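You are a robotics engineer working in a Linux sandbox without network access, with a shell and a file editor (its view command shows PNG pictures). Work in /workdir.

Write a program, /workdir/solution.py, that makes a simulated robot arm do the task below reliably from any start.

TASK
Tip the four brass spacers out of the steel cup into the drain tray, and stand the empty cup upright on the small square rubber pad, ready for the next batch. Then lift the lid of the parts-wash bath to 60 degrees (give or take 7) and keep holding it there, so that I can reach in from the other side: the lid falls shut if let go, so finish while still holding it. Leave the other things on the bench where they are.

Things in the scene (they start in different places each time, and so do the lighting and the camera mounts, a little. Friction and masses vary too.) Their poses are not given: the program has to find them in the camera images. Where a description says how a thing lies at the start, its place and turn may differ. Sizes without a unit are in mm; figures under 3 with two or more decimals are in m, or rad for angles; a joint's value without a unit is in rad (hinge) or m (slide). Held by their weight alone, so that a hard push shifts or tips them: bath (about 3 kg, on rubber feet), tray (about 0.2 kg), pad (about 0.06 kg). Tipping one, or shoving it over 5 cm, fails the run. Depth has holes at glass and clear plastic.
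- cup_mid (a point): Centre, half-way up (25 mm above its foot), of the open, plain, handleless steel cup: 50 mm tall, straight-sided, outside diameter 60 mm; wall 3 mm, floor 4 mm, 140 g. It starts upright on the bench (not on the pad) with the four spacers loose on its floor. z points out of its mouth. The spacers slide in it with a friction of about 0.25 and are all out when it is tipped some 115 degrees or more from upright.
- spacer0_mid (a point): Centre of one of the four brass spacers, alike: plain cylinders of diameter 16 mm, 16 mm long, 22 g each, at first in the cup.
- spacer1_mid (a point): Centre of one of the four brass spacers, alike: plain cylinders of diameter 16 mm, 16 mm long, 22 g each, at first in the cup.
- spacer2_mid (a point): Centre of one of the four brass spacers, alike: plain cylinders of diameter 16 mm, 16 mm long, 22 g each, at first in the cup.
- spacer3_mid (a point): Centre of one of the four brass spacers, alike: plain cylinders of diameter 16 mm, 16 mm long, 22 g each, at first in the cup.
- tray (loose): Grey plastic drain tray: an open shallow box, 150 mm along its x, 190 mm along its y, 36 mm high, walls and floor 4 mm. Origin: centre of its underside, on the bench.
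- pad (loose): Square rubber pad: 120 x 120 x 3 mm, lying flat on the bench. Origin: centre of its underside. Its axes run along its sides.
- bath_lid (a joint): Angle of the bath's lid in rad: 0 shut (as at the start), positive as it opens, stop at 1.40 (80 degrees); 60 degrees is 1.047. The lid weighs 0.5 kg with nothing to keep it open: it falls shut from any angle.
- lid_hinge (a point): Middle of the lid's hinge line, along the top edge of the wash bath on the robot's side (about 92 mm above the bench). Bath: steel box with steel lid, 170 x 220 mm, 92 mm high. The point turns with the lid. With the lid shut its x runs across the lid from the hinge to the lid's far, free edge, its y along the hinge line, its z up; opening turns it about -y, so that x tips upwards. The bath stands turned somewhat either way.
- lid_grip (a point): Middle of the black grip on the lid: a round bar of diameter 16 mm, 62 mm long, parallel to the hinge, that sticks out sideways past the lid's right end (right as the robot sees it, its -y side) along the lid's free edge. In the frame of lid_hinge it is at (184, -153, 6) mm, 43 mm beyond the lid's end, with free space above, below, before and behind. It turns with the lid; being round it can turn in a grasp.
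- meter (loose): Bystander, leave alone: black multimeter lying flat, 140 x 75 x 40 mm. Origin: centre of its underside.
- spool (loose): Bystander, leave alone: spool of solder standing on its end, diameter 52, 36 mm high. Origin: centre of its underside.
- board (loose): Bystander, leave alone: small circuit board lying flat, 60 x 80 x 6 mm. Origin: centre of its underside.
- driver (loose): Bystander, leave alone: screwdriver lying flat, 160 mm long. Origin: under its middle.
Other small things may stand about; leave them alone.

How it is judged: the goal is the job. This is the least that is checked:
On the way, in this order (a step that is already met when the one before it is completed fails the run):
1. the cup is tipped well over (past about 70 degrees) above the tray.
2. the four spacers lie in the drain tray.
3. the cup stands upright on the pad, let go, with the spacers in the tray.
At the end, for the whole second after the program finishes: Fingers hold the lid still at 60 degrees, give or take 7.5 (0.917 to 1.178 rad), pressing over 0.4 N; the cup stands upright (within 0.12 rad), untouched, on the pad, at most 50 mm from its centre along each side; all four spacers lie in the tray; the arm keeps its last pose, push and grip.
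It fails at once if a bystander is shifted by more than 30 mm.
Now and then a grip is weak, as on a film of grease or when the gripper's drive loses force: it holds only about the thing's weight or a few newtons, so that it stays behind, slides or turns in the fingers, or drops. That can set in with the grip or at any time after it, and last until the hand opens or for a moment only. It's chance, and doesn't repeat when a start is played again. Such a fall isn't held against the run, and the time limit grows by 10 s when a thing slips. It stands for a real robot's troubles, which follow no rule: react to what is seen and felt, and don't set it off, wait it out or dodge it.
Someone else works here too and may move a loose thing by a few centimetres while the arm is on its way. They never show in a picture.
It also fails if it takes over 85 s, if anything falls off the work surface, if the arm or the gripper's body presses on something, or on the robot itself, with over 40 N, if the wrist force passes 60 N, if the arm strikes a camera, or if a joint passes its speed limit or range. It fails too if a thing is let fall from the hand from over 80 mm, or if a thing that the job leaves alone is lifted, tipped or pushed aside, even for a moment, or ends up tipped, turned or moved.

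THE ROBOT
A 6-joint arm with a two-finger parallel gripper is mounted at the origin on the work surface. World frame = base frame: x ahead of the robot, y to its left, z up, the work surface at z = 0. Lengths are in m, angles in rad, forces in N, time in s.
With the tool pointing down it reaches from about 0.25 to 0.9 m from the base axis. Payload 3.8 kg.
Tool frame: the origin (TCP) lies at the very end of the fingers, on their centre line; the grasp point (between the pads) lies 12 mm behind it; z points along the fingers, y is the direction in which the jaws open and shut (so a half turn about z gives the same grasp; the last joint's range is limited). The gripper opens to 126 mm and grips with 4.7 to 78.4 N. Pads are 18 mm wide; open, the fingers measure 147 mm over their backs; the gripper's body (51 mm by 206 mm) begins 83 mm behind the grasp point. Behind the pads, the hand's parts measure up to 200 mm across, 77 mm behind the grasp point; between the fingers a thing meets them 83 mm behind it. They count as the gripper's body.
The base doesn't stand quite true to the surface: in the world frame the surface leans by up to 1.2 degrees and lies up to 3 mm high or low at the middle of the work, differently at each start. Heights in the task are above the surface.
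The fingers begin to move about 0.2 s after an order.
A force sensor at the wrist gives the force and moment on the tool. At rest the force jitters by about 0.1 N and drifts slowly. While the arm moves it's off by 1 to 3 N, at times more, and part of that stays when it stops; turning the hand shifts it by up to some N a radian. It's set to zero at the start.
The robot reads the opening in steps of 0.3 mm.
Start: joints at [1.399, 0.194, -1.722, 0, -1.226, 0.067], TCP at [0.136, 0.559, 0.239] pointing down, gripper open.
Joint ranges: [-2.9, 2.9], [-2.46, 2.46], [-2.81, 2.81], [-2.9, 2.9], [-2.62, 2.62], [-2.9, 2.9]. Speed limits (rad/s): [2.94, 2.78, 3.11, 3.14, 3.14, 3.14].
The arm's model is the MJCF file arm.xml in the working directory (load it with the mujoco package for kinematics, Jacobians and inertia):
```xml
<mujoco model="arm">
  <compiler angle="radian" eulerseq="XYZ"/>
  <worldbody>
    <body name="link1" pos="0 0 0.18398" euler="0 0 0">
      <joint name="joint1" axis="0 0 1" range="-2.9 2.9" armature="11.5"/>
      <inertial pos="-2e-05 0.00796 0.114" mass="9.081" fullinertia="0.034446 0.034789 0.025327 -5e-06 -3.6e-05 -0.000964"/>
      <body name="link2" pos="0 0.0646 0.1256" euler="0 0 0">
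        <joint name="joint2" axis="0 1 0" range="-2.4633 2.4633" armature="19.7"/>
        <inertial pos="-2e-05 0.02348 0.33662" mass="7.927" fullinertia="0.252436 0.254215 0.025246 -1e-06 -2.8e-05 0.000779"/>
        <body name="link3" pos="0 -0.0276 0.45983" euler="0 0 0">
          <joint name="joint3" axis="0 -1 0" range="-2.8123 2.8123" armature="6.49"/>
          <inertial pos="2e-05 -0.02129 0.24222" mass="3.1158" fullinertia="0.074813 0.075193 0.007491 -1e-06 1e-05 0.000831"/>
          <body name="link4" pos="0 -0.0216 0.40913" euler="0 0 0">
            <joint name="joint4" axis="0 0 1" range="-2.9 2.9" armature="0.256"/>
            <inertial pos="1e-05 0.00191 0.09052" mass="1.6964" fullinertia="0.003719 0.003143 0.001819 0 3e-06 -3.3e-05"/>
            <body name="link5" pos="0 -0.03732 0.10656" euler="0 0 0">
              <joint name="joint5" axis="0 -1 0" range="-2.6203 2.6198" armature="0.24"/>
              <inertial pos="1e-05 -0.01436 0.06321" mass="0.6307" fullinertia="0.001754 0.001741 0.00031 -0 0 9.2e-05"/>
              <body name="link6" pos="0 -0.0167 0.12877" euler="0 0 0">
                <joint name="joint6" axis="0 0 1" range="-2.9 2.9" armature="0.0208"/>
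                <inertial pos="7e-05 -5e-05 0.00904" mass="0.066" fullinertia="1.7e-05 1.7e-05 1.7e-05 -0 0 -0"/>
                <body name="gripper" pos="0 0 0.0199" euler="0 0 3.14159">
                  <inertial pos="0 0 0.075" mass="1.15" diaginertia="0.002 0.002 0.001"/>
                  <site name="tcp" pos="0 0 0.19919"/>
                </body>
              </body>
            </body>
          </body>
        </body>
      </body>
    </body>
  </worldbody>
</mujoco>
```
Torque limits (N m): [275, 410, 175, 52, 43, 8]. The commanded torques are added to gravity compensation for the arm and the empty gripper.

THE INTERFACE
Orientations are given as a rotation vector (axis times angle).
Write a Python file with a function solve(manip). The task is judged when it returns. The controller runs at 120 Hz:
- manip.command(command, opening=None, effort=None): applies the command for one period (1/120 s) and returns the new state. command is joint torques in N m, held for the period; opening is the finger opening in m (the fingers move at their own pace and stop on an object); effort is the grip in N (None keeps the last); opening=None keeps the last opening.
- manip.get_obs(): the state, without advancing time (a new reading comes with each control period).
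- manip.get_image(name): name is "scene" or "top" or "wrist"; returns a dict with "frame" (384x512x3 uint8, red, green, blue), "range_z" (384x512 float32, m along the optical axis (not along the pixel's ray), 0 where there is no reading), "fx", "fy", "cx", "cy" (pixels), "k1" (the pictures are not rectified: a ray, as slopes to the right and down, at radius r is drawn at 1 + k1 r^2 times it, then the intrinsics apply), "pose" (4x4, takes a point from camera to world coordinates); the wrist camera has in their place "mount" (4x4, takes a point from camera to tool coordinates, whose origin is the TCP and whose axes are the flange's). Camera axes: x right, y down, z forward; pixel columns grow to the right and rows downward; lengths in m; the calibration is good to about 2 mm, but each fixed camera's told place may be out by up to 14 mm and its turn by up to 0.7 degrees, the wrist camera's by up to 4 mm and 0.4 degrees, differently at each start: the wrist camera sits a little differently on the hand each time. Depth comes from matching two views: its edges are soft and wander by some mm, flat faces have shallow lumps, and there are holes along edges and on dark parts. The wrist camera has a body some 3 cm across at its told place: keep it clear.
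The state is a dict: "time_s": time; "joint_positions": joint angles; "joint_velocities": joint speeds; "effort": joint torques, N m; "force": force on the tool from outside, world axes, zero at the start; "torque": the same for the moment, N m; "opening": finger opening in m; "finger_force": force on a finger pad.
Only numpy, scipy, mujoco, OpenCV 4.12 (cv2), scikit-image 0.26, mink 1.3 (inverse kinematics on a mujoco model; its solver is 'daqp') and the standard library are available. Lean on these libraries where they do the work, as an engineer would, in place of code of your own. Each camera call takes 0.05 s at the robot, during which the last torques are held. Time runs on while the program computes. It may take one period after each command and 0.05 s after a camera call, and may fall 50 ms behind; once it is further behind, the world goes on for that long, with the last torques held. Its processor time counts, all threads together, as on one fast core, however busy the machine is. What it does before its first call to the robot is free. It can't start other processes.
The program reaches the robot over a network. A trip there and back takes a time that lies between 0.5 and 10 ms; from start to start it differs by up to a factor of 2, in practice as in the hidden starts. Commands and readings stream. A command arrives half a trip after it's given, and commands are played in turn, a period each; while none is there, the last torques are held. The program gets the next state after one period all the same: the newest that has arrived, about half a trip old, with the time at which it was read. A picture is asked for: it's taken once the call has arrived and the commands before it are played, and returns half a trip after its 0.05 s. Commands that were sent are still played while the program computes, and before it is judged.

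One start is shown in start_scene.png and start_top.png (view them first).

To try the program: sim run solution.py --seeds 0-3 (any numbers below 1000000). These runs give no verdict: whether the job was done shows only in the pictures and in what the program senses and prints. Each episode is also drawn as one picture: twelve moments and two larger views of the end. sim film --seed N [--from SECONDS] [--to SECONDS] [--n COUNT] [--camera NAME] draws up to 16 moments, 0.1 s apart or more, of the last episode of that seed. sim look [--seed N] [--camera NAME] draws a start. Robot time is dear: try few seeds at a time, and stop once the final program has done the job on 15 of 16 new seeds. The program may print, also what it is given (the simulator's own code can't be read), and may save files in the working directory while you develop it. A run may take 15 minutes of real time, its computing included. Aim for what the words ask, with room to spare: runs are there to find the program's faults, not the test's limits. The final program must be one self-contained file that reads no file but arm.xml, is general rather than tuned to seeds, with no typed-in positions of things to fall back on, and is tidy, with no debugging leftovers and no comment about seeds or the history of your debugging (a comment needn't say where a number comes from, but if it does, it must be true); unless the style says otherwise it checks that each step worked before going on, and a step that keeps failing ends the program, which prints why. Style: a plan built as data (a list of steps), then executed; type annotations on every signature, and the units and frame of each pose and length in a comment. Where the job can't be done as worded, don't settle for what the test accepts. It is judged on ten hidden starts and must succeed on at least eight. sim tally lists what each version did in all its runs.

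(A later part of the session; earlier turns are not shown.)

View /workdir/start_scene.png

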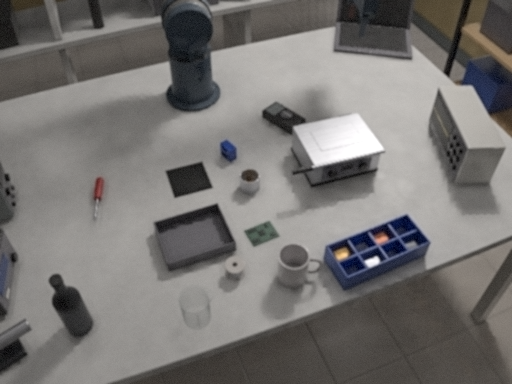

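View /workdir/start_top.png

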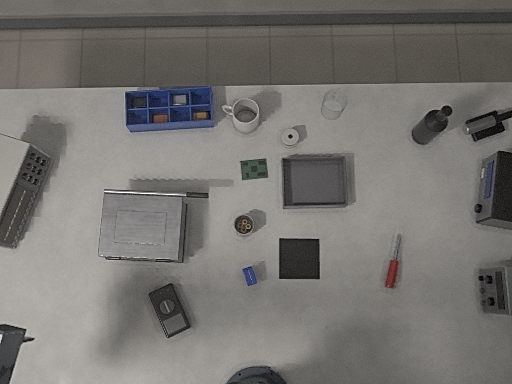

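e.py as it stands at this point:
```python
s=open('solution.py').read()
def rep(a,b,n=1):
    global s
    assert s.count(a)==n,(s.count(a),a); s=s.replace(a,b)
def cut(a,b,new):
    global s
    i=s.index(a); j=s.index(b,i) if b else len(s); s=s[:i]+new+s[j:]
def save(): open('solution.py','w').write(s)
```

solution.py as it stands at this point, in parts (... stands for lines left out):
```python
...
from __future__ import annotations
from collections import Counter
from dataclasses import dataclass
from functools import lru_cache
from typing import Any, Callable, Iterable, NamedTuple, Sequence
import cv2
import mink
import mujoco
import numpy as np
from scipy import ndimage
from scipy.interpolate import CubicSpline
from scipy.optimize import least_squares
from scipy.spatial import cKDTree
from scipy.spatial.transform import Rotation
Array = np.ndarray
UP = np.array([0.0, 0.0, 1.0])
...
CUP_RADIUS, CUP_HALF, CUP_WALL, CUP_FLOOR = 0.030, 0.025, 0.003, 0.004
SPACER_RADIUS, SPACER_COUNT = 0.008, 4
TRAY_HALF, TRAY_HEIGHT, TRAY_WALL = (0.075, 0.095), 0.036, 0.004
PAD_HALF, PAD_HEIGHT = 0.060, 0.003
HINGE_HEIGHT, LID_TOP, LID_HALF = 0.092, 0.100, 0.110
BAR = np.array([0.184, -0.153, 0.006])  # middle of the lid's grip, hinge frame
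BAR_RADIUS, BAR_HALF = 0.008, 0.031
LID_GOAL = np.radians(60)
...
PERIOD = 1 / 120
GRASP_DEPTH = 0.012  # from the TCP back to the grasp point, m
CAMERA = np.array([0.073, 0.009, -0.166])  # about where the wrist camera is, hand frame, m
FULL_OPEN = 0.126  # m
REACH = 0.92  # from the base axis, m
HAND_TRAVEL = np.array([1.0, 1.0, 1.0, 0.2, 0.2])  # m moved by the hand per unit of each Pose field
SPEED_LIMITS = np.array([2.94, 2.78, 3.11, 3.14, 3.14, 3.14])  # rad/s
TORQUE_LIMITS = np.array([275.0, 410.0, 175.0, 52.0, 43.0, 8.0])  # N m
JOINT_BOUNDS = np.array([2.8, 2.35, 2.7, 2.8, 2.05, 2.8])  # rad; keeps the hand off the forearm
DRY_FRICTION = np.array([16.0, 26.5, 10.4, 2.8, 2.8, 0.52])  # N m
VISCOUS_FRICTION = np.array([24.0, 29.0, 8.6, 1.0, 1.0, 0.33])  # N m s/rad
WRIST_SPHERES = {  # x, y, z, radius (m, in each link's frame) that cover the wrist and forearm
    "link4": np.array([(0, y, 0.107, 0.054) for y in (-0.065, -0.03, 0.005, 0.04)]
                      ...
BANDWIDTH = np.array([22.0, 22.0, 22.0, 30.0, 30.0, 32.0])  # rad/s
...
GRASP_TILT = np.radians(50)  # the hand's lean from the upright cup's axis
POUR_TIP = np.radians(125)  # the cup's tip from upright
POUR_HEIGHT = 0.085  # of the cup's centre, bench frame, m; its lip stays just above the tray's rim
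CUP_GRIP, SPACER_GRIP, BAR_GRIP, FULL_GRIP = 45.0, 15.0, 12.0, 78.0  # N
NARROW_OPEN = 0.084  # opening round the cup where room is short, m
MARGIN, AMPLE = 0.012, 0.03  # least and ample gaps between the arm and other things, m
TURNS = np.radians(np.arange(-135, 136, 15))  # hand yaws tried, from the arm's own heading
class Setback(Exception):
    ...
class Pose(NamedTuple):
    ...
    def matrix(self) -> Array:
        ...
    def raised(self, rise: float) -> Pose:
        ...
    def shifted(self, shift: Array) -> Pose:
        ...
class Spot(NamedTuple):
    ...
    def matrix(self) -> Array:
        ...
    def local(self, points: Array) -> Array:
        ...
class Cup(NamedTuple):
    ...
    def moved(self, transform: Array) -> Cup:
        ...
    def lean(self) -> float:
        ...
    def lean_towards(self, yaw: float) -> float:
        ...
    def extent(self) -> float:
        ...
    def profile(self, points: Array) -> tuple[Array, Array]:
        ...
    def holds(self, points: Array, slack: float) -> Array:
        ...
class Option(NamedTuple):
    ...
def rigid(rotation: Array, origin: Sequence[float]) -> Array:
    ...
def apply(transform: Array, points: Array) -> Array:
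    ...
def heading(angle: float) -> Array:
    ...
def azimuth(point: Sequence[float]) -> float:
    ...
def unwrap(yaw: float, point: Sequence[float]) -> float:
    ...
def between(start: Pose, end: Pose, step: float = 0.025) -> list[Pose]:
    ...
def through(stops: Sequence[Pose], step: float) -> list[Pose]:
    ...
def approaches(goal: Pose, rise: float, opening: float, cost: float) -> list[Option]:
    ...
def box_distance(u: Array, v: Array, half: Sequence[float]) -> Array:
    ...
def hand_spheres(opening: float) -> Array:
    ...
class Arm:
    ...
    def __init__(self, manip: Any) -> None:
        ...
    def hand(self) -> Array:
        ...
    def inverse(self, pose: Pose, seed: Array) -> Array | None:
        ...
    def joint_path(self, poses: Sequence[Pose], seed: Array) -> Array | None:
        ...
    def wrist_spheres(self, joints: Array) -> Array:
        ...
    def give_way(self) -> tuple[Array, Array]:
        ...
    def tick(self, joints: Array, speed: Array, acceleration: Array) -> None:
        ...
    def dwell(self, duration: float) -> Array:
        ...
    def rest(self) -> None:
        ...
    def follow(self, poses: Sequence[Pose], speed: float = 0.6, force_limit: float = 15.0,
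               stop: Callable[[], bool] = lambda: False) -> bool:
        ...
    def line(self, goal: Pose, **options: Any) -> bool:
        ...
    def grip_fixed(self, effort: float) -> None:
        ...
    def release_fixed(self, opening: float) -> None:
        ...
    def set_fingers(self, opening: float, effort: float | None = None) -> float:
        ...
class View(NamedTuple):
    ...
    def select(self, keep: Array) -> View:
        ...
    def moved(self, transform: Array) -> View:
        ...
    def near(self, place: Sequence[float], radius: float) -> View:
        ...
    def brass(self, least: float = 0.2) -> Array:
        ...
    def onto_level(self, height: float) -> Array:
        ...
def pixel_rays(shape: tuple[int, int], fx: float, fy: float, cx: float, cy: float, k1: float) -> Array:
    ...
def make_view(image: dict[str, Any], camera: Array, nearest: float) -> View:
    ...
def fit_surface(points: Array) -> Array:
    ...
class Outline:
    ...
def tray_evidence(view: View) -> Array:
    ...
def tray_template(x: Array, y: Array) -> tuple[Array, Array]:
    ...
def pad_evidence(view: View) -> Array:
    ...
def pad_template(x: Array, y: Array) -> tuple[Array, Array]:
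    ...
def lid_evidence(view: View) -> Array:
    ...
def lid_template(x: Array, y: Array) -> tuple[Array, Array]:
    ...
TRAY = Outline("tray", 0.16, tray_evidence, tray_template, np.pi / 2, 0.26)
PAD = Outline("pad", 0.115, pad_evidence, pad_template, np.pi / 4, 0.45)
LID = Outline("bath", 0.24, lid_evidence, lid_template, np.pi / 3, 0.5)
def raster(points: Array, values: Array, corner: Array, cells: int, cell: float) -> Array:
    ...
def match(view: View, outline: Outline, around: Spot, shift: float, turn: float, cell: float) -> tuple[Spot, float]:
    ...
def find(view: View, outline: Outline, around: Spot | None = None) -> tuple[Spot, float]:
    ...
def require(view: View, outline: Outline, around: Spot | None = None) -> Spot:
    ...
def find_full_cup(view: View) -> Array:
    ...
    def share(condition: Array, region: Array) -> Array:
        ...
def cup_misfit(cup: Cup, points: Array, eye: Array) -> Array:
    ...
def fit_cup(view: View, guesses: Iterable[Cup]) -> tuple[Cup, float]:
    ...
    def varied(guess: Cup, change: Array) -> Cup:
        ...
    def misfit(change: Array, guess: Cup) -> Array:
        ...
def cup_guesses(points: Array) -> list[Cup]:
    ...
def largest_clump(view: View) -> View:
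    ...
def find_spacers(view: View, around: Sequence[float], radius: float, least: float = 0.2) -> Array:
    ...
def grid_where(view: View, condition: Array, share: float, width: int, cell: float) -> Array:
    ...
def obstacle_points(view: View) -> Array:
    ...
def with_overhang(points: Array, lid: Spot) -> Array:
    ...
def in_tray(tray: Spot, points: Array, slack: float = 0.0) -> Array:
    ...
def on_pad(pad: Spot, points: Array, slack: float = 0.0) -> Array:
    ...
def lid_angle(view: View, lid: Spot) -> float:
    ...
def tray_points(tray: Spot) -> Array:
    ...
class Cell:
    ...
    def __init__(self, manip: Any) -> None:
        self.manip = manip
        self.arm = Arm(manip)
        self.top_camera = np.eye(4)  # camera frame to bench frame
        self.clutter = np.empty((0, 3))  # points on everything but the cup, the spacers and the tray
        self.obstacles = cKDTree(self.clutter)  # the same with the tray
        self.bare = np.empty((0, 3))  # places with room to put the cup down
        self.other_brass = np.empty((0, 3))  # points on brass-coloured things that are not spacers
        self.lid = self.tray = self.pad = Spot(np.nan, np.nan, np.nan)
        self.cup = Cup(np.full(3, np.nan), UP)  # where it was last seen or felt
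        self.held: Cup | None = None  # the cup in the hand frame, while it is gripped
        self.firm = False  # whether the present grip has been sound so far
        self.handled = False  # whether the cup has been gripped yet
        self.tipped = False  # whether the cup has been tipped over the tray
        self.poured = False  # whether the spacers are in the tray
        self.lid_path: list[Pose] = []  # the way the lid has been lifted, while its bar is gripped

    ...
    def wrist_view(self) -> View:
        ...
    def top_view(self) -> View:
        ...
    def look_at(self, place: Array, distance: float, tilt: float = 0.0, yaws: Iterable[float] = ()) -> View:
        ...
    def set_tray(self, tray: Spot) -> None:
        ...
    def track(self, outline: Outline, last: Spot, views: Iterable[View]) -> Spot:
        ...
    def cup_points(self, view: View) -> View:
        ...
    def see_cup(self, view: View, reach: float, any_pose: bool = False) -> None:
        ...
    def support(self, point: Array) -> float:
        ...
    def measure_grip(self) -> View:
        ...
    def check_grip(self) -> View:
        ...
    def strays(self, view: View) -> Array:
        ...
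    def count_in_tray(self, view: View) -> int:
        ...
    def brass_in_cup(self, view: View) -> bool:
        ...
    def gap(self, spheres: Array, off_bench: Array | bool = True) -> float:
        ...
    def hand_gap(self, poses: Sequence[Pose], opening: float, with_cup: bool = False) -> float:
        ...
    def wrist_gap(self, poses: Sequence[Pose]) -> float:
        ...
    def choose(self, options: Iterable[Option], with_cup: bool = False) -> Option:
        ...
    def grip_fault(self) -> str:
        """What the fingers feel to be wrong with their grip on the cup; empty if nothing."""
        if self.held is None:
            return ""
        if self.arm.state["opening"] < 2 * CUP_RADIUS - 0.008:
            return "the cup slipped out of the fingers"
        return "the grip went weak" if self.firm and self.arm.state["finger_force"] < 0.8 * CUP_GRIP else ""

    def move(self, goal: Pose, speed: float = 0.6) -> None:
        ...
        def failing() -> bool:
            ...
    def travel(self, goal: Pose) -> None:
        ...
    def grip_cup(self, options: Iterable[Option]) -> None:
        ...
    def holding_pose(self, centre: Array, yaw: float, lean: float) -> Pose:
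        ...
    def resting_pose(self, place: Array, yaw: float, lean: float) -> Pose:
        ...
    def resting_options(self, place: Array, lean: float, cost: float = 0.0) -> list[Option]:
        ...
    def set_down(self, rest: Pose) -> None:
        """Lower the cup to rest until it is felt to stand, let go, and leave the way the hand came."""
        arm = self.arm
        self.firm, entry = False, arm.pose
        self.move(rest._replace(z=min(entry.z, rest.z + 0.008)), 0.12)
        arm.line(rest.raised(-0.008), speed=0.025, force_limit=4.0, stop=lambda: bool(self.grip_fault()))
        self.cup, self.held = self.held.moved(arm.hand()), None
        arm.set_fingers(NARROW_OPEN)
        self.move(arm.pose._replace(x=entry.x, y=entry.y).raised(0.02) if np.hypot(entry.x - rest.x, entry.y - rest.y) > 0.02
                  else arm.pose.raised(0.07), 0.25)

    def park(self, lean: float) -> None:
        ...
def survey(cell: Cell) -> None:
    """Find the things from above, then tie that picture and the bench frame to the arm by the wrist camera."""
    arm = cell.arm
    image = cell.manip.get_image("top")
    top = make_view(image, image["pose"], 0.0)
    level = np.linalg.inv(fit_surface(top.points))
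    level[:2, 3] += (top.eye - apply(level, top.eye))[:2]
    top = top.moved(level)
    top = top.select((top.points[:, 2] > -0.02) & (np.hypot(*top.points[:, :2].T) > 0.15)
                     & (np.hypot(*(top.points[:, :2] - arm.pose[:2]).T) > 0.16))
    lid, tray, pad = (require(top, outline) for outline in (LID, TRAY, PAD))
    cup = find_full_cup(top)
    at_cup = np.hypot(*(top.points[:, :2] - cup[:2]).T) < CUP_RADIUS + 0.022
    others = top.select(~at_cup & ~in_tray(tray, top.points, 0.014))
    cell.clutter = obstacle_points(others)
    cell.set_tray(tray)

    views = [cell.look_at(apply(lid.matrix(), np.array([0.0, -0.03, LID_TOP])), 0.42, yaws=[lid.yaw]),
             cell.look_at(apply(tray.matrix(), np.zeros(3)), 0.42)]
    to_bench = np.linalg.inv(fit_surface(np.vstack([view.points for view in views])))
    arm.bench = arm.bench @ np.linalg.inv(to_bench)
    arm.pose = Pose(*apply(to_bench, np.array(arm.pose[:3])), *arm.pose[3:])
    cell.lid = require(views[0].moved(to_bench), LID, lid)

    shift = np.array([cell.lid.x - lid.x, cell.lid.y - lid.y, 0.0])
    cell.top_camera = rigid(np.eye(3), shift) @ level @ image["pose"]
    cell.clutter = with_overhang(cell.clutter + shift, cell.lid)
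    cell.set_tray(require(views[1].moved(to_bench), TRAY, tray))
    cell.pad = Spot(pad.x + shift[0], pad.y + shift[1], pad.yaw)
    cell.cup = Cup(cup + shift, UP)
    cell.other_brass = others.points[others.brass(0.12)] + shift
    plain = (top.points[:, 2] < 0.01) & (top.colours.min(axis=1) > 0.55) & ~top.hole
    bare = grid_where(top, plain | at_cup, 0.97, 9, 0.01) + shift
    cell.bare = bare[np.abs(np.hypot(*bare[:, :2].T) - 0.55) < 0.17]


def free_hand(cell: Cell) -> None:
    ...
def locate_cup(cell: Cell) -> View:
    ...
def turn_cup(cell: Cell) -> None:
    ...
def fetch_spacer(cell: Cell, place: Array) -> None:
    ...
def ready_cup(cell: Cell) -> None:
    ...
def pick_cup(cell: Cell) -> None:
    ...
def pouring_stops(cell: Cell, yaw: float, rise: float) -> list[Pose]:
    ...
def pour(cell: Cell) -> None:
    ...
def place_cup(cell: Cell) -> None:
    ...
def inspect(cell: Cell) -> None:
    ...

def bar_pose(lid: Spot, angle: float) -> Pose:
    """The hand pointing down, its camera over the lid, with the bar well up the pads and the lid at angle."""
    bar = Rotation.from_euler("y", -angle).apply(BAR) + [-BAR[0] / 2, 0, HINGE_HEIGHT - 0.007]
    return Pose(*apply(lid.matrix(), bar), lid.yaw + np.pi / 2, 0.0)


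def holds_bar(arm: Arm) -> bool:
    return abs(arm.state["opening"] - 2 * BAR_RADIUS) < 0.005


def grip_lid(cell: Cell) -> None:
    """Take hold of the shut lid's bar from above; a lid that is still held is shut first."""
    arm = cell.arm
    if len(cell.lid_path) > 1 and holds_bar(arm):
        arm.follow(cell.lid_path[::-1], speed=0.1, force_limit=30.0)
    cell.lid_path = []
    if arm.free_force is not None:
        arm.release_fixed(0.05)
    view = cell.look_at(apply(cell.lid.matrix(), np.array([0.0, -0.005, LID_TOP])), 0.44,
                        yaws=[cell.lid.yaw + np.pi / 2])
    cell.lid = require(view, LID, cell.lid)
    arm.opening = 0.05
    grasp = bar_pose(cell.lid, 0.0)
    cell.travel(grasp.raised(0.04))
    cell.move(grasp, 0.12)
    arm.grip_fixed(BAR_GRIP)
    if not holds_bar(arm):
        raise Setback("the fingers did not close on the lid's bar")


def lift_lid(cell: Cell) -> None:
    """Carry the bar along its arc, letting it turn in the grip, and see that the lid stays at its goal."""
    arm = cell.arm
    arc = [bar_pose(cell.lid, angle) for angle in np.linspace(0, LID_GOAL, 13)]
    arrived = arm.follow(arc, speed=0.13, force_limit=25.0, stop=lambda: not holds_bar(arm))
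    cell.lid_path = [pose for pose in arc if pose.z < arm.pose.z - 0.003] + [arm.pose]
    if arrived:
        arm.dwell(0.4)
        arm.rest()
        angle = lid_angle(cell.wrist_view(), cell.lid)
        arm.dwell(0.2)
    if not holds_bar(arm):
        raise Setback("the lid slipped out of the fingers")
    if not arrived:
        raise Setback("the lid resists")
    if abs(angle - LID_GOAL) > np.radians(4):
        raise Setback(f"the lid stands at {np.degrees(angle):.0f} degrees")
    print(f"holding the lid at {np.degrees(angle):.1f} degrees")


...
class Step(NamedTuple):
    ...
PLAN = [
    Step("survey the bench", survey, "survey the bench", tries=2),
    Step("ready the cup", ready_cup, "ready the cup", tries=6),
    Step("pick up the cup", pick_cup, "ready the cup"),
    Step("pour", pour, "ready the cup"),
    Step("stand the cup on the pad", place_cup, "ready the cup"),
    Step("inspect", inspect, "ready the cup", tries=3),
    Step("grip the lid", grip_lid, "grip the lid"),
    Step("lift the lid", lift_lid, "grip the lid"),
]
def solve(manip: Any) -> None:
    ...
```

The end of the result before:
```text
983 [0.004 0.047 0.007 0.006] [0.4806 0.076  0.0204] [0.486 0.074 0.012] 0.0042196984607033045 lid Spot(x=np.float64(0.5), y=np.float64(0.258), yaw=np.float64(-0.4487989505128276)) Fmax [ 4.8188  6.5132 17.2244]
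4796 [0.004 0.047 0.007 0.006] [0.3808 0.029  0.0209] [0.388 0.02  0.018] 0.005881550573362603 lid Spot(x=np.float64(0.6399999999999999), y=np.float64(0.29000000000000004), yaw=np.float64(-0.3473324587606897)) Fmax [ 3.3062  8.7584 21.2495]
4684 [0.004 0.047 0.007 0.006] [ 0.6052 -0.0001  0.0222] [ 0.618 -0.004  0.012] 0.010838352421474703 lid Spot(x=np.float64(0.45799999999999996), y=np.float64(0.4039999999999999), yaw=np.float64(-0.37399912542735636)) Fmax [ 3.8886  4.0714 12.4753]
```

```bash
cd /workdir; python - <<'E'
from e import *
rep("others = top.select(~at_cup & ~in_tray(tray, top.points, 0.014))","at_pad = on_pad(pad, top.points, 0.006) & (top.points[:, 2] < 0.04)\n    others = top.select(~at_cup & ~at_pad & ~in_tray(tray, top.points, 0.014))")
rep("speed=0.025, force_limit=4.0","speed=0.02, force_limit=4.0")
rep('if self.arm.state["opening"] < 2 * CUP_RADIUS - 0.008:','if abs(self.arm.state["opening"] - 2 * CUP_RADIUS) > 0.009:')
cut("def lift_lid","# -----",'''def swing_lid(cell: Cell, start: float, end: float) -> float:
    """Carry the bar along its arc between two angles (rad); returns the angle at which the lid is then seen."""
    arm = cell.arm
    arc = [bar_pose(cell.lid, angle) for angle in np.linspace(start, end, 13)]
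    arrived = arm.follow(arc, speed=0.13, force_limit=25.0, stop=lambda: not holds_bar(arm))
    cell.lid_ordered = float(np.interp(arm.pose.z, *np.transpose(sorted(
        (pose.z, angle) for pose, angle in zip(arc, np.linspace(start, end, 13))))))
    arm.dwell(0.3)
    arm.rest()
    if not holds_bar(arm):
        raise Setback("the lid slipped out of the fingers")
    if not arrived:
        raise Setback("the lid resists")
    return lid_angle(cell.wrist_view(), cell.lid)


def lift_lid(cell: Cell) -> None:
    """Raise the lid, letting the bar turn in the grip, and trim its angle by what the camera sees."""
    angle = swing_lid(cell, 0.0, LID_GOAL)
    if np.radians(1.5) < abs(LID_GOAL - angle) < np.radians(10):
        angle = swing_lid(cell, LID_GOAL, 2 * LID_GOAL - angle)
    cell.arm.dwell(0.2)
    if abs(angle - LID_GOAL) > np.radians(4) or not holds_bar(cell.arm):
        raise Setback(f"the lid is not held at its goal (seen at {np.degrees(angle):.0f} degrees)")
    print(f"holding the lid at {np.degrees(angle):.1f} degrees")


''')
cut("    cell.lid_ordered = float","    arm.dwell(0.3)\n    arm.rest()\n    if not holds","")
cut("    arc = [bar_pose(cell.lid, angle) for","    arm.dwell(0.3)\n    arm.rest()\n    if not holds","    arrived = arm.follow(bar_arc(cell.lid, start, end), speed=0.13, force_limit=25.0, stop=lambda: not holds_bar(arm))\n")
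rep("def holds_bar",'''def bar_arc(lid: Spot, start: float, end: float) -> list[Pose]:
    return [bar_pose(lid, angle) for angle in np.linspace(start, end, 13)]


def holds_bar''')
cut("    if len(cell.lid_path) > 1","    view = cell.look_at(apply(cell.lid",'''    if arm.free_force is not None:
        angle = np.arcsin((arm.pose.z - bar_pose(cell.lid, 0.0).z + BAR[2]) / np.hypot(BAR[0], BAR[2])) - BAR[2] / BAR[0]
        if holds_bar(arm) and angle > 0.02:
            arm.follow(bar_arc(cell.lid, angle, 0.0), speed=0.13, force_limit=30.0)
        arm.release_fixed(0.05)
''')
rep("        self.lid_path: list[Pose] = []  # the way the lid has been lifted, while its bar is gripped\n","")
save()
E
cat > drop.py <<'E'
def _hook(o,e):
    c=_ST['cell']; t=c.arm.state['time_s']
    if 'td' not in _ST and _COND(c,t): _ST['td']=t; print(_t(),'FORCED DROP')
    if 'td' in _ST and t<_ST['td']+.3: return c.arm.state['opening']+.004 if _ST.setdefault('w',c.arm.state['opening']) is None else _ST['w']+.008,e
    return o,e
_ST['hook']=_hook
def _lean(c): return np.degrees(c.held.moved(c.arm.hand()).lean()) if c.held else 0
E
mk(){ (cat drop.py; echo "_COND=lambda c,t: $2") > h_$1.py; cat solution.py tail.py h_$1.py > dbg_$1.py; }
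mk a "_ST['step']=='pour' and t>_ST['t0']+1.2"
mk b "_ST['step']=='pour' and _lean(c)>70"
mk c "_ST['step']=='pour' and _lean(c)>122"
mk d "_ST['step']=='lift the lid' and t>_ST['t0']+0.5"
rm d/r*; for p in "a 7" "b 8" "c 9" "d 10"; do set -- $p; sim run dbg_$1.py --seeds $2 | grep -v "find \|drawn"; done
```

```text
seed 7: ran (47.94 s, 3.38 s of it while the program computed)
  peaks (forces smoothed over 0.04 s; joint_speed as a share of its limit): {'wrist_N': 14.87, 'joint_speed': 0.65}
  printed:
      0.0 survey the bench
      4.6 ready the cup
      5.9  cup [0.4312, -0.1528, 0.0364] lean 1.6 share 0.99 
      5.9   brass_in_cup True
      5.9 pick up the cup
      5.9  chose [0.43, -0.15, 0.03, -1.65, 0.87] back 0.00 op 0.126 gap 0.025 0.030
      8.2  cup [0.4338, -0.1535, 0.0257] lean 0.6 share 1.00 
      9.3  cup [0.4339, -0.1538, 0.0246] lean 0.8 share 1.00 
     10.5  cup [0.4366, -0.1538, 0.0454] lean 0.6 share 1.00 hand [ 0.  -1.6 -0.1] 49.7
     10.5 pour
     10.5  chose [0.61, -0.35, 0.08, -1.54, -1.31] back 0.00 op 0.06 gap 0.030 0.030
     11.7 FORCED DROP
    12.2 s, pour: the grip went weak
     12.2 ready the cup
     12.3  cup [0.6026, -0.3333, 0.0599] lean 3.7 share 0.48 hand [ 33.8 -16.7  15.1] 51.3
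     12.3  cup [0.6041, -0.3323, 0.0499] lean 34.3 share 0.89 hand [ 40.9 -18.2  22.3] 17.2
    12.7 s, ready the cup: the cup slipped out of the fingers
     12.7 ready the cup
     14.9  cup [0.6028, -0.333, 0.032] lean 0.5 share 1.00 
     14.9 pick up the cup
     14.9  chose [0.6, -0.33, 0.03, 0.54, 0.87] back 0.00 op 0.126 gap 0.011 0.030
     17.9  cup [0.6002, -0.3334, 0.0325] lean 0.2 share 1.00 
     19.0  cup [0.6005, -0.3334, 0.0323] lean 0.1 share 1.00 
     20.2  cup [0.6008, -0.3318, 0.0493] lean 0.2 share 1.00 hand [ 0.2 -1.6 -1. ] 49.8
     20.2 pour
     20.2  chose [0.62, -0.31, 0.08, 1.08, -1.31] back 0.00 op 0.06 gap 0.030 0.030
     21.7  cup [0.6173, -0.3082, 0.0849] lean 0.2 share 1.00 hand [ 0.2 -1.4 -1. ] 50.0
     23.3  cup [0.6075, -0.3135, 0.0849] lean 64.9 share 1.00 hand [ 0.1 -1.6 -0.9] 49.8
     26.5  cup [0.613, -0.3039, 0.0846] lean 124.6 share 1.00 hand [-0.3 -1.6 -1.2] 49.4
     28.5  cup [0.6133, -0.304, 0.0854] lean 0.3 share 1.00 hand [-0.  -1.6 -1.2] 49.6
     28.5   brass_in_cup False
     28.5 stand the cup on the pad
     28.5  chose [0.57, -0.01, 0.03, 1.28, 0.87] back 0.00 op 0.084 gap 0.027 0.030
     30.9  cup [0.5655, -0.0134, 0.0625] lean 0.8 share 1.00 hand [ 0.1 -1.7 -1. ] 49.6
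     33.6 inspect
     35.0  cup [0.5635, -0.0094, 0.0318] lean 1.3 share 1.00 
     36.8   count_in_tray 4
     36.8 grip the lid
     42.4 lift the lid
     45.7 given [0.0033, -0.0001, 0.0021] F [3.225, 2.1722, 0.7554]
     46.4 given [0.0033, -0.0002, 0.0021] F [3.0294, -3.2194, 2.2794]
    holding the lid at 60.2 degrees
    done at 46.6 s
    saved d/r3032.pk  46.6
1 run
seed 8: stopped at 74.55 s: the program stopped with an error, or used up its computing time (74.55 s, 4.99 s of it while the program computed)
  peaks (forces smoothed over 0.04 s; joint_speed as a share of its limit): {'wrist_N': 15.32, 'joint_speed': 0.65}; upsets: ['tray was moved 16 mm at 11.4 s']
  printed:
    Traceback (most recent call last):
      File "/workdir/dbg_b.py", line 1339, in solve
        finally: _save(True)
                 ~~~~~^^^^^^
      File "/workdir/dbg_b.py", line 1335, in _save
        _pk.dump(dict(_OUT,log=np.array(_OUT['log']),clutter=_ST['cell'].clutter,bare=_ST['cell'].bare),open(fn,'wb'))
        ~~~~~~~~^^^^^^^^^^^^^^^^^^^^^^^^^^^^^^^^^^^^^^^^^^^^^^^^^^^^^^^^^^^^^^^^^^^^^^^^^^^^^^^^^^^^^^^^^^^^^^^^^^^^^^
    OSError: [Errno 27] File too large
      0.0 survey the bench
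      4.2 ready the cup
      5.5  cup [0.4512, -0.1492, 0.0357] lean 0.9 share 0.99 
      5.5   brass_in_cup True
      5.5 pick up the cup
      5.5  chose [0.45, -0.15, 0.03, -1.89, 0.87] back 0.00 op 0.126 gap 0.030 0.030
      8.0  cup [0.4538, -0.1503, 0.0289] lean 0.8 share 1.00 
      9.1  cup [0.4541, -0.1503, 0.0263] lean 1.0 share 1.00 
     10.3  cup [0.4565, -0.1511, 0.0451] lean 0.7 share 1.00 hand [ 0.2 -1.7  0.4] 49.6
     10.3 pour
     10.3  chose [0.67, -0.28, 0.08, -1.77, -1.32] back 0.00 op 0.06 gap 0.030 0.030
     12.6  cup [0.6672, -0.2836, 0.0849] lean 0.7 share 1.00 hand [ 0.1 -1.7  0.3] 49.6
     14.2  cup [0.6777, -0.2703, 0.0854] lean 64.9 share 1.00 hand [-0.  -1.8  0.3] 49.4
     15.2 FORCED DROP
    15.6 s, pour: the grip went weak
     15.6 ready the cup
     15.7  cup [0.6771, -0.2666, 0.0853] lean 80.6 share 0.15 hand [ 0.4 -1.7 -0.1] 49.8
     15.7  cup [0.6795, -0.254, 0.034] lean 92.1 share 1.00 hand [-36.8  -1.6  37.4] 61.4
    16.0 s, ready the cup: the cup slipped out of the fingers
     16.0 ready the cup
     18.9  cup [0.6703, -0.2505, 0.0332] lean 91.3 share 1.00 
     19.8  cup [0.6699, -0.2507, 0.0333] lean 90.7 share 1.00 
     19.8  chose [0.67, -0.25, 0.03, 1.32, 0.52] back 0.00 op 0.078 gap 0.014 0.030
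     22.7  cup [0.6691, -0.2475, 0.0332] lean 90.4 share 0.99 
     24.2  cup [0.6686, -0.2481, 0.0332] lean 91.9 share 0.98 
     25.2  cup [0.6663, -0.2489, 0.0534] lean 91.9 share 0.98 hand [-0.8 -2.   1.7] -61.8
     25.6  chose [0.54, -0.21, 0.03, 0.42, -1.0] back 0.00 op 0.084 gap 0.030 0.030
     28.8  cup [0.5429, -0.2042, 0.0625] lean 4.3 share 0.99 hand [-0.5 -1.8  1.6] -61.6
     34.1  cup [0.5418, -0.2041, 0.0307] lean 1.6 share 1.00 
     34.1 pick up the cup
     34.1   count_in_tray 0
     34.1  chose [0.54, -0.2, 0.03, -0.1, 0.87] back 0.00 op 0.126 gap 0.017 0.030
     36.2  cup [0.5422, -0.2029, 0.0295] lean 0.5 share 1.00 
     37.3  cup [0.5422, -0.2025, 0.0259] lean 0.9 share 1.00 
    38.2 s, pick up the cup: the grip went weak
     38.2 ready the cup
     38.3  cup [0.543, -0.2019, 0.031] lean 1.5 share 1.00 hand [ 0.2 -1.9  0.1] 49.2
     41.5  cup [0.5412, -0.2023, 0.0261] lean 0.9 share 1.00 
     41.5 pick up the cup
     41.5   count_in_tray 0
     41.5  chose [0.54, -0.2, 0.03, -2.71, 0.87] back 0.00 op 0.126 gap 0.020 0.030
     44.6  cup [0.5437, -0.2045, 0.0258] lean 0.8 share 1.00 
     46.0  cup [0.5439, -0.2047, 0.0239] lean 1.3 share 1.00 
     47.3  cup [0.5445, -0.2079, 0.0451] lean 1.1 share 1.00 hand [ 0.3 -1.9 -0.2] 49.5
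     47.3 pour
     47.3  chose [0.68, -0.27, 0.08, -1.75, -1.32] back 0.00 op 0.06 gap 0.030 0.030
     49.6  cup [0.6775, -0.272, 0.0844] lean 0.7 share 1.00 hand [ 0.4 -1.9 -0.2] 49.6
     51.2  cup [0.678, -0.2566, 0.0851] lean 65.0 share 1.00 hand [ 0.4 -1.8  0.1] 49.6
     54.4  cup [0.6778, -0.266, 0.0842] lean 124.8 share 1.00 hand [ 0.1 -1.8 -0.3] 49.4
     56.4  cup [0.6783, -0.2659, 0.085] lean 0.4 share 1.00 hand [ 0.4 -1.8 -0.2] 49.6
     56.4   brass_in_cup False
     56.4 stand the cup on the pad
     56.4  chose [0.38, -0.28, 0.03, -1.69, 0.87] back 0.00 op 0.084 gap 0.030 0.030
     58.8  cup [0.3778, -0.2818, 0.0631] lean 0.8 share 1.00 hand [ 0.4 -1.7 -0.2] 49.3
     61.7 inspect
     63.0  cup [0.3822, -0.282, 0.0307] lean 0.8 share 1.00 
     64.7   count_in_tray 4
     64.7 grip the lid
     70.3 lift the lid
     73.6 given [0.0058, -0.0015, 0.0025] F [3.7763, 0.8881, 1.2344]
     74.3 given [0.0058, -0.0023, 0.0025] F [2.8204, -1.7933, 0.787]
    holding the lid at 60.0 degrees
    done at 74.5 s
    saved d/r1204.pk  74.5
1 run
seed 9: stopped at 95.01 s: out of time (95.01 s, 7.75 s of it while the program computed)
  peaks (forces smoothed over 0.04 s; joint_speed as a share of its limit): {'wrist_N': 11.78, 'joint_speed': 0.65}; upsets: ['tray was moved 22 mm at 18.5 s']
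  printed:
    Traceback (most recent call last):
      File "/workdir/dbg_c.py", line 1337, in solve
        try: _solve(_M(manip))
             ~~~~~~^^^^^^^^^^^
      File "/workdir/dbg_c.py", line 1275, in solve
        step.action(cell)
        ~~~~~~~~~~~^^^^^^
      File "/workdir/dbg_c.py", line 1329, in a
        _ST['step']=s.name; _ST['t0']=c.arm.state['time_s']; print(_t(),s.name); _save(); s.action(c)
                                                                                          ~~~~~~~~^^^
      File "/workdir/dbg_c.py", line 1137, in pour
        cell.travel(option.stops[0])
        ~~~~~~~~~~~^^^^^^^^^^^^^^^^^
      File "/workdir/dbg_c.py", line 875, in travel
        self.move(stop)
        ~~~~~~~~~^^^^^^
      File "/workdir/dbg_c.py", line 860, in move
        arrived = np.allclose(goal, self.arm.pose, atol=5e-4) or self.arm.line(goal, speed=speed, stop=failing)
                                                                 ~~~~~~~~~~~~~^^^^^^^^^^^^^^^^^^^^^^^^^^^^^^^^^
      File "/workdir/dbg_c.py", line 349, in line
        return self.follow(between(self.pose, goal), **options)
               ~~~~~~~~~~~^^^^^^^^^^^^^^^^^^^^^^^^^^^^^^^^^^^^^
      File "/workdir/dbg_c.py", line 335, in follow
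        self.tick(spline(s), spline(s, 1) * ds, spline(s, 2) * ds ** 2 + spline(s, 1) * dds)
        ~~~~~~~~~^^^^^^^^^^^^^^^^^^^^^^^^^^^^^^^^^^^^^^^^^^^^^^^^^^^^^^^^^^^^^^^^^^^^^^^^^^^
      File "/workdir/dbg_c.py", line 294, in tick
        self.state = self.manip.command(np.clip(torque, -0.8 * TORQUE_LIMITS, 0.8 * TORQUE_LIMITS),
                     ~~~~~~~~~~~~~~~~~~^^^^^^^^^^^^^^^^^^^^^^^^^^^^^^^^^^^^^^^^^^^^^^^^^^^^^^^^^^^^
      File "/workdir/dbg_c.py", line 1294, in command
        r=s.m.command(t,o,e); c=_ST.get('cell')
    Over: ended
    
    During handling of the above exception, another exception occurred:
    
    Traceback (most recent call last):
      File "/workdir/dbg_c.py", line 1339, in solve
        finally: _save(True)
                 ~~~~~^^^^^^
      File "/workdir/dbg_c.py", line 1335, in _save
        _pk.dump(dict(_OUT,log=np.array(_OUT['log']),clutter=_ST['cell'].clutter,bare=_ST['cell'].bare),open(fn,'wb'))
        ~~~~~~~~^^^^^^^^^^^^^^^^^^^^^^^^^^^^^^^^^^^^^^^^^^^^^^^^^^^^^^^^^^^^^^^^^^^^^^^^^^^^^^^^^^^^^^^^^^^^^^^^^^^^^^
    OSError: [Errno 27] File too large
      0.0 survey the bench
      4.2 ready the cup
      5.5  cup [0.509, 0.0021, 0.0399] lean 1.1 share 0.97 
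      5.5   brass_in_cup True
      5.5 pick up the cup
      5.5  chose [0.51, 0.0, 0.03, -0.78, 0.87] back 0.00 op 0.126 gap 0.024 0.030
      7.6  cup [0.5078, 0.0022, 0.0258] lean 0.8 share 1.00 
      8.7  cup [0.5075, 0.0027, 0.0267] lean 0.1 share 1.00 
    9.7 s, pick up the cup: the grip went weak
      9.7 ready the cup
      9.8  cup [0.5088, 0.0006, 0.0265] lean 1.3 share 1.00 hand [7.1 1.2 3.8] 51.2
     12.8  cup [0.5081, 0.0001, 0.0391] lean 0.2 share 0.99 
     12.8 pick up the cup
     12.8  chose [0.51, 0.0, 0.03, -0.79, 0.87] back 0.00 op 0.126 gap 0.024 0.030
     15.0  cup [0.5076, 0.0005, 0.0256] lean 0.7 share 1.00 
     16.1  cup [0.5073, 0.0008, 0.0305] lean 0.3 share 1.00 
     17.3  cup [0.5067, -0.0005, 0.0433] lean 0.2 share 1.00 hand [1.2 1.3 0.9] 50.1
     17.3 pour
     17.3  chose [0.67, -0.21, 0.08, -1.33, -1.31] back 0.00 op 0.06 gap 0.030 0.030
     19.7  cup [0.6644, -0.2109, 0.0854] lean 0.9 share 1.00 hand [0.8 1.2 0.7] 49.8
     21.3  cup [0.6502, -0.208, 0.085] lean 65.5 share 1.00 hand [0.8 1.3 0.8] 50.2
     23.5 FORCED DROP
    23.9 s, pour: the grip went weak
     23.9 ready the cup
     23.9  cup [0.6536, -0.2348, 0.0869] lean 92.4 share 0.64 hand [ 7.1  4.4 18.4] 17.9
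     23.9  cup [0.6537, -0.2406, 0.0361] lean 174.5 share 0.83 hand [-40.4   5.7  37.3] 105.0
    24.3 s, ready the cup: the cup slipped out of the fingers
     24.3 ready the cup
     27.9  cup [0.6622, -0.2591, 0.0397] lean 55.7 share 0.93 
     28.7  cup [0.6619, -0.2572, 0.0408] lean 55.3 share 0.91 
     28.7  chose [0.66, -0.26, 0.04, 1.69, -0.17] back 0.00 op 0.078 gap 0.014 0.030
     32.5  cup [0.6646, -0.2541, 0.0421] lean 54.9 share 1.00 
     34.0  cup [0.6646, -0.2548, 0.0418] lean 55.8 share 0.99 
     35.0  cup [0.6661, -0.2548, 0.061] lean 56.1 share 1.00 hand [-0.9  1.2  1.5] -66.1
     35.4  chose [0.61, -0.36, 0.03, 1.04, -1.0] back 0.00 op 0.084 gap 0.017 0.030
     37.6  cup [0.6148, -0.3625, 0.0639] lean 8.9 share 1.00 hand [-1.4  1.2  1.5] -66.2
     42.2  cup [0.6153, -0.3644, 0.0328] lean 0.5 share 1.00 
     42.2 pick up the cup
     42.2   count_in_tray 3
     42.2  chose [0.62, -0.36, 0.03, 1.56, 0.87] back 0.00 op 0.126 gap 0.015 0.030
     44.4  cup [0.6148, -0.3639, 0.0245] lean 0.8 share 1.00 
     45.5  cup [0.6146, -0.3643, 0.0248] lean 0.3 share 1.00 
     46.6  cup [0.6161, -0.3655, 0.0437] lean 0.4 share 1.00 hand [0.7 1.2 1.5] 49.9
     46.6 pour
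     46.6  chose [0.64, -0.18, 0.08, 1.62, -1.31] back 0.00 op 0.06 gap 0.030 0.029
     48.9  cup [0.6452, -0.1758, 0.0839] lean 0.4 share 1.00 hand [1.  1.1 1.8] 50.0
     50.5  cup [0.6505, -0.1777, 0.0847] lean 64.9 share 1.00 hand [0.8 1.3 1.7] 49.9
     53.7  cup [0.6481, -0.1698, 0.0842] lean 124.8 share 1.00 hand [0.6 1.2 1.6] 49.7
     55.9  cup [0.6486, -0.17, 0.0844] lean 0.5 share 1.00 hand [1.1 1.2 1.8] 50.1
     55.9   brass_in_cup False
     55.9 stand the cup on the pad
     55.9  chose [0.47, -0.35, 0.03, 1.71, 0.87] back 0.00 op 0.084 gap 0.030 0.030
     58.1  cup [0.4689, -0.3539, 0.0631] lean 0.4 share 1.00 hand [1.  1.3 1.8] 50.1
     61.0 inspect
     62.5  cup [0.4781, -0.3451, 0.0306] lean 0.7 share 1.00 
     64.0   count_in_tray 3
    64.0 s, inspect: only 3 spacers are seen in the tray
     64.0 ready the cup
     65.2  cup [0.4781, -0.3462, 0.0307] lean 0.9 share 1.00 
     65.2 pick up the cup
     65.2   count_in_tray 1
     65.2  chose [0.48, -0.35, 0.03, 0.68, 0.87] back 0.00 op 0.126 gap 0.023 0.030
     67.3  cup [0.4776, -0.3467, 0.0308] lean 0.7 share 1.00 
     68.4  cup [0.4771, -0.3469, 0.0329] lean 0.6 share 1.00 
     69.6  cup [0.478, -0.3482, 0.0468] lean 0.1 share 1.00 hand [0.8 1.1 1.3] 50.0
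     69.6 pour
     69.6  chose [0.71, -0.15, 0.08, 1.33, -1.31] back 0.00 op 0.06 gap 0.030 0.030
     72.1  cup [0.7118, -0.1528, 0.0847] lean 0.3 share 0.94 hand [0.7 1.  1.2] 50.0
     73.7  cup [0.6488, -0.1784, 0.0847] lean 65.1 share 1.00 hand [0.8 1.2 1.3] 50.0
     76.9  cup [0.6563, -0.1709, 0.0843] lean 124.7 share 1.00 hand [0.5 1.  1.1] 49.7
     78.9  cup [0.6568, -0.171, 0.085] lean 0.4 share 1.00 hand [0.7 1.3 1.1] 49.9
     78.9   brass_in_cup False
     78.9 stand the cup on the pad
     78.9  chose [0.47, -0.35, 0.03, 1.45, 0.87] back 0.00 op 0.084 gap 0.030 0.030
     81.2  cup [0.4689, -0.3541, 0.063] lean 0.2 share 1.00 hand [0.7 1.2 1.2] 49.8
     84.2 inspect
     85.6  cup [0.4779, -0.345, 0.0321] lean 1.2 share 1.00 
     87.1   count_in_tray 3
    87.1 s, inspect: only 3 spacers are seen in the tray
     87.1 ready the cup
     88.3  cup [0.4784, -0.346, 0.0308] lean 0.3 share 1.00 
     88.3 pick up the cup
     88.3   count_in_tray 1
     88.3  chose [0.48, -0.35, 0.03, 0.68, 0.87] back 0.00 op 0.126 gap 0.023 0.030
     90.4  cup [0.4778, -0.3465, 0.0307] lean 0.2 share 1.00 
     91.5  cup [0.4774, -0.3466, 0.0265] lean 0.3 share 1.00 
     92.8  cup [0.4781, -0.3482, 0.047] lean 0.3 share 1.00 hand [0.4 1.2 1.2] 49.9
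     92.8 pour
     92.8  chose [0.73, -0.16, 0.08, 1.33, -1.31] back 0.00 op 0.06 gap 0.030 0.030
    saved d/r7308.pk  95.0
1 run
seed 10: ran (44.57 s, 2.45 s of it while the program computed)
  peaks (forces smoothed over 0.04 s; joint_speed as a share of its limit): {'wrist_N': 21.58, 'joint_speed': 0.65}
  printed:
      0.0 survey the bench
      4.4 ready the cup
      5.7  cup [0.4534, -0.2, 0.0313] lean 1.1 share 0.97 
      5.7   brass_in_cup True
      5.7 pick up the cup
      5.7  chose [0.45, -0.2, 0.03, -0.15, 0.87] back 0.00 op 0.126 gap 0.022 0.030
      7.6  cup [0.4515, -0.2012, 0.0329] lean 0.1 share 1.00 
      8.7  cup [0.4516, -0.201, 0.0331] lean 0.4 share 1.00 
      9.8  cup [0.4525, -0.1981, 0.0507] lean 0.4 share 1.00 hand [-4.4 -3.1 -3.8] 49.7
      9.8 pour
      9.8  chose [0.6, -0.29, 0.09, 1.08, -1.31] back 0.00 op 0.06 gap 0.030 0.030
     12.3  cup [0.5994, -0.2927, 0.0846] lean 0.3 share 1.00 hand [-4.5 -3.1 -4. ] 49.6
     13.9  cup [0.5962, -0.2986, 0.0843] lean 65.3 share 1.00 hand [-4.4 -3.  -3.7] 49.9
     17.1  cup [0.6014, -0.2853, 0.0842] lean 125.0 share 1.00 hand [-4.7 -3.2 -4.2] 50.0
     19.0  cup [0.6019, -0.2851, 0.0849] lean 0.6 share 1.00 hand [-4.4 -3.1 -4.1] 49.9
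     19.0   brass_in_cup False
     19.0 stand the cup on the pad
     19.0  chose [0.56, -0.12, 0.02, 0.58, 0.87] back 0.00 op 0.084 gap 0.029 0.030
     21.3  cup [0.5625, -0.1164, 0.0637] lean 0.6 share 1.00 hand [-4.4 -3.2 -4.2] 50.1
     23.8 inspect
     25.1  cup [0.5685, -0.1101, 0.0323] lean 0.9 share 1.00 
     26.7   count_in_tray 4
     26.7 grip the lid
     31.8 lift the lid
     32.3 FORCED DROP
    33.1 s, lift the lid: the lid resists
     33.1 grip the lid
     39.1 lift the lid
     42.3 given [0.0079, -0.0042, 0.0028] F [3.8211, 2.0297, -1.0976]
     43.1 given [0.0079, -0.0044, 0.0028] F [1.604, -3.2333, 0.1508]
    holding the lid at 59.9 degrees
    done at 43.3 s
    saved d/r9992.pk  43.3
1 run
```

```bash
cd /workdir; ls -la d; sim film --seed 9 --from 23.4 --to 26 --n 8 --camera top; sim film --seed 9 --from 63.8 --to 65.3 --n 4 --camera wrist; ls -t pics | head -5
```

```text
total 247668
drwxr-xr-x 2 agent agent     4096 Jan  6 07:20 .
drwxr-xr-x 4 agent agent     4096 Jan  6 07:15 ..
-rw-r--r-- 1 agent agent 11349779 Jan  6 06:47 p0.pk
-rw-r--r-- 1 agent agent 11349779 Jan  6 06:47 p1.pk
-rw-r--r-- 1 agent agent 67108864 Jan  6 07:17 r1204.pk
-rw-r--r-- 1 agent agent 54543223 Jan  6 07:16 r3032.pk
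-rw-r--r-- 1 agent agent 67108864 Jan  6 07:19 r7308.pk
-rw-r--r-- 1 agent agent 42137061 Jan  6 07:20 r9992.pk
picture: /workdir/pics/part_0_9.png
picture: /workdir/pics/part_1_9.png
part_1_9.png
part_0_9.png
film_22_10.png
film_21_9.png
film_20_8.png
```

View /workdir/pics/part_0_9.png

View /workdir/pics/part_1_9.png

View /workdir/pics/film_21_9.png

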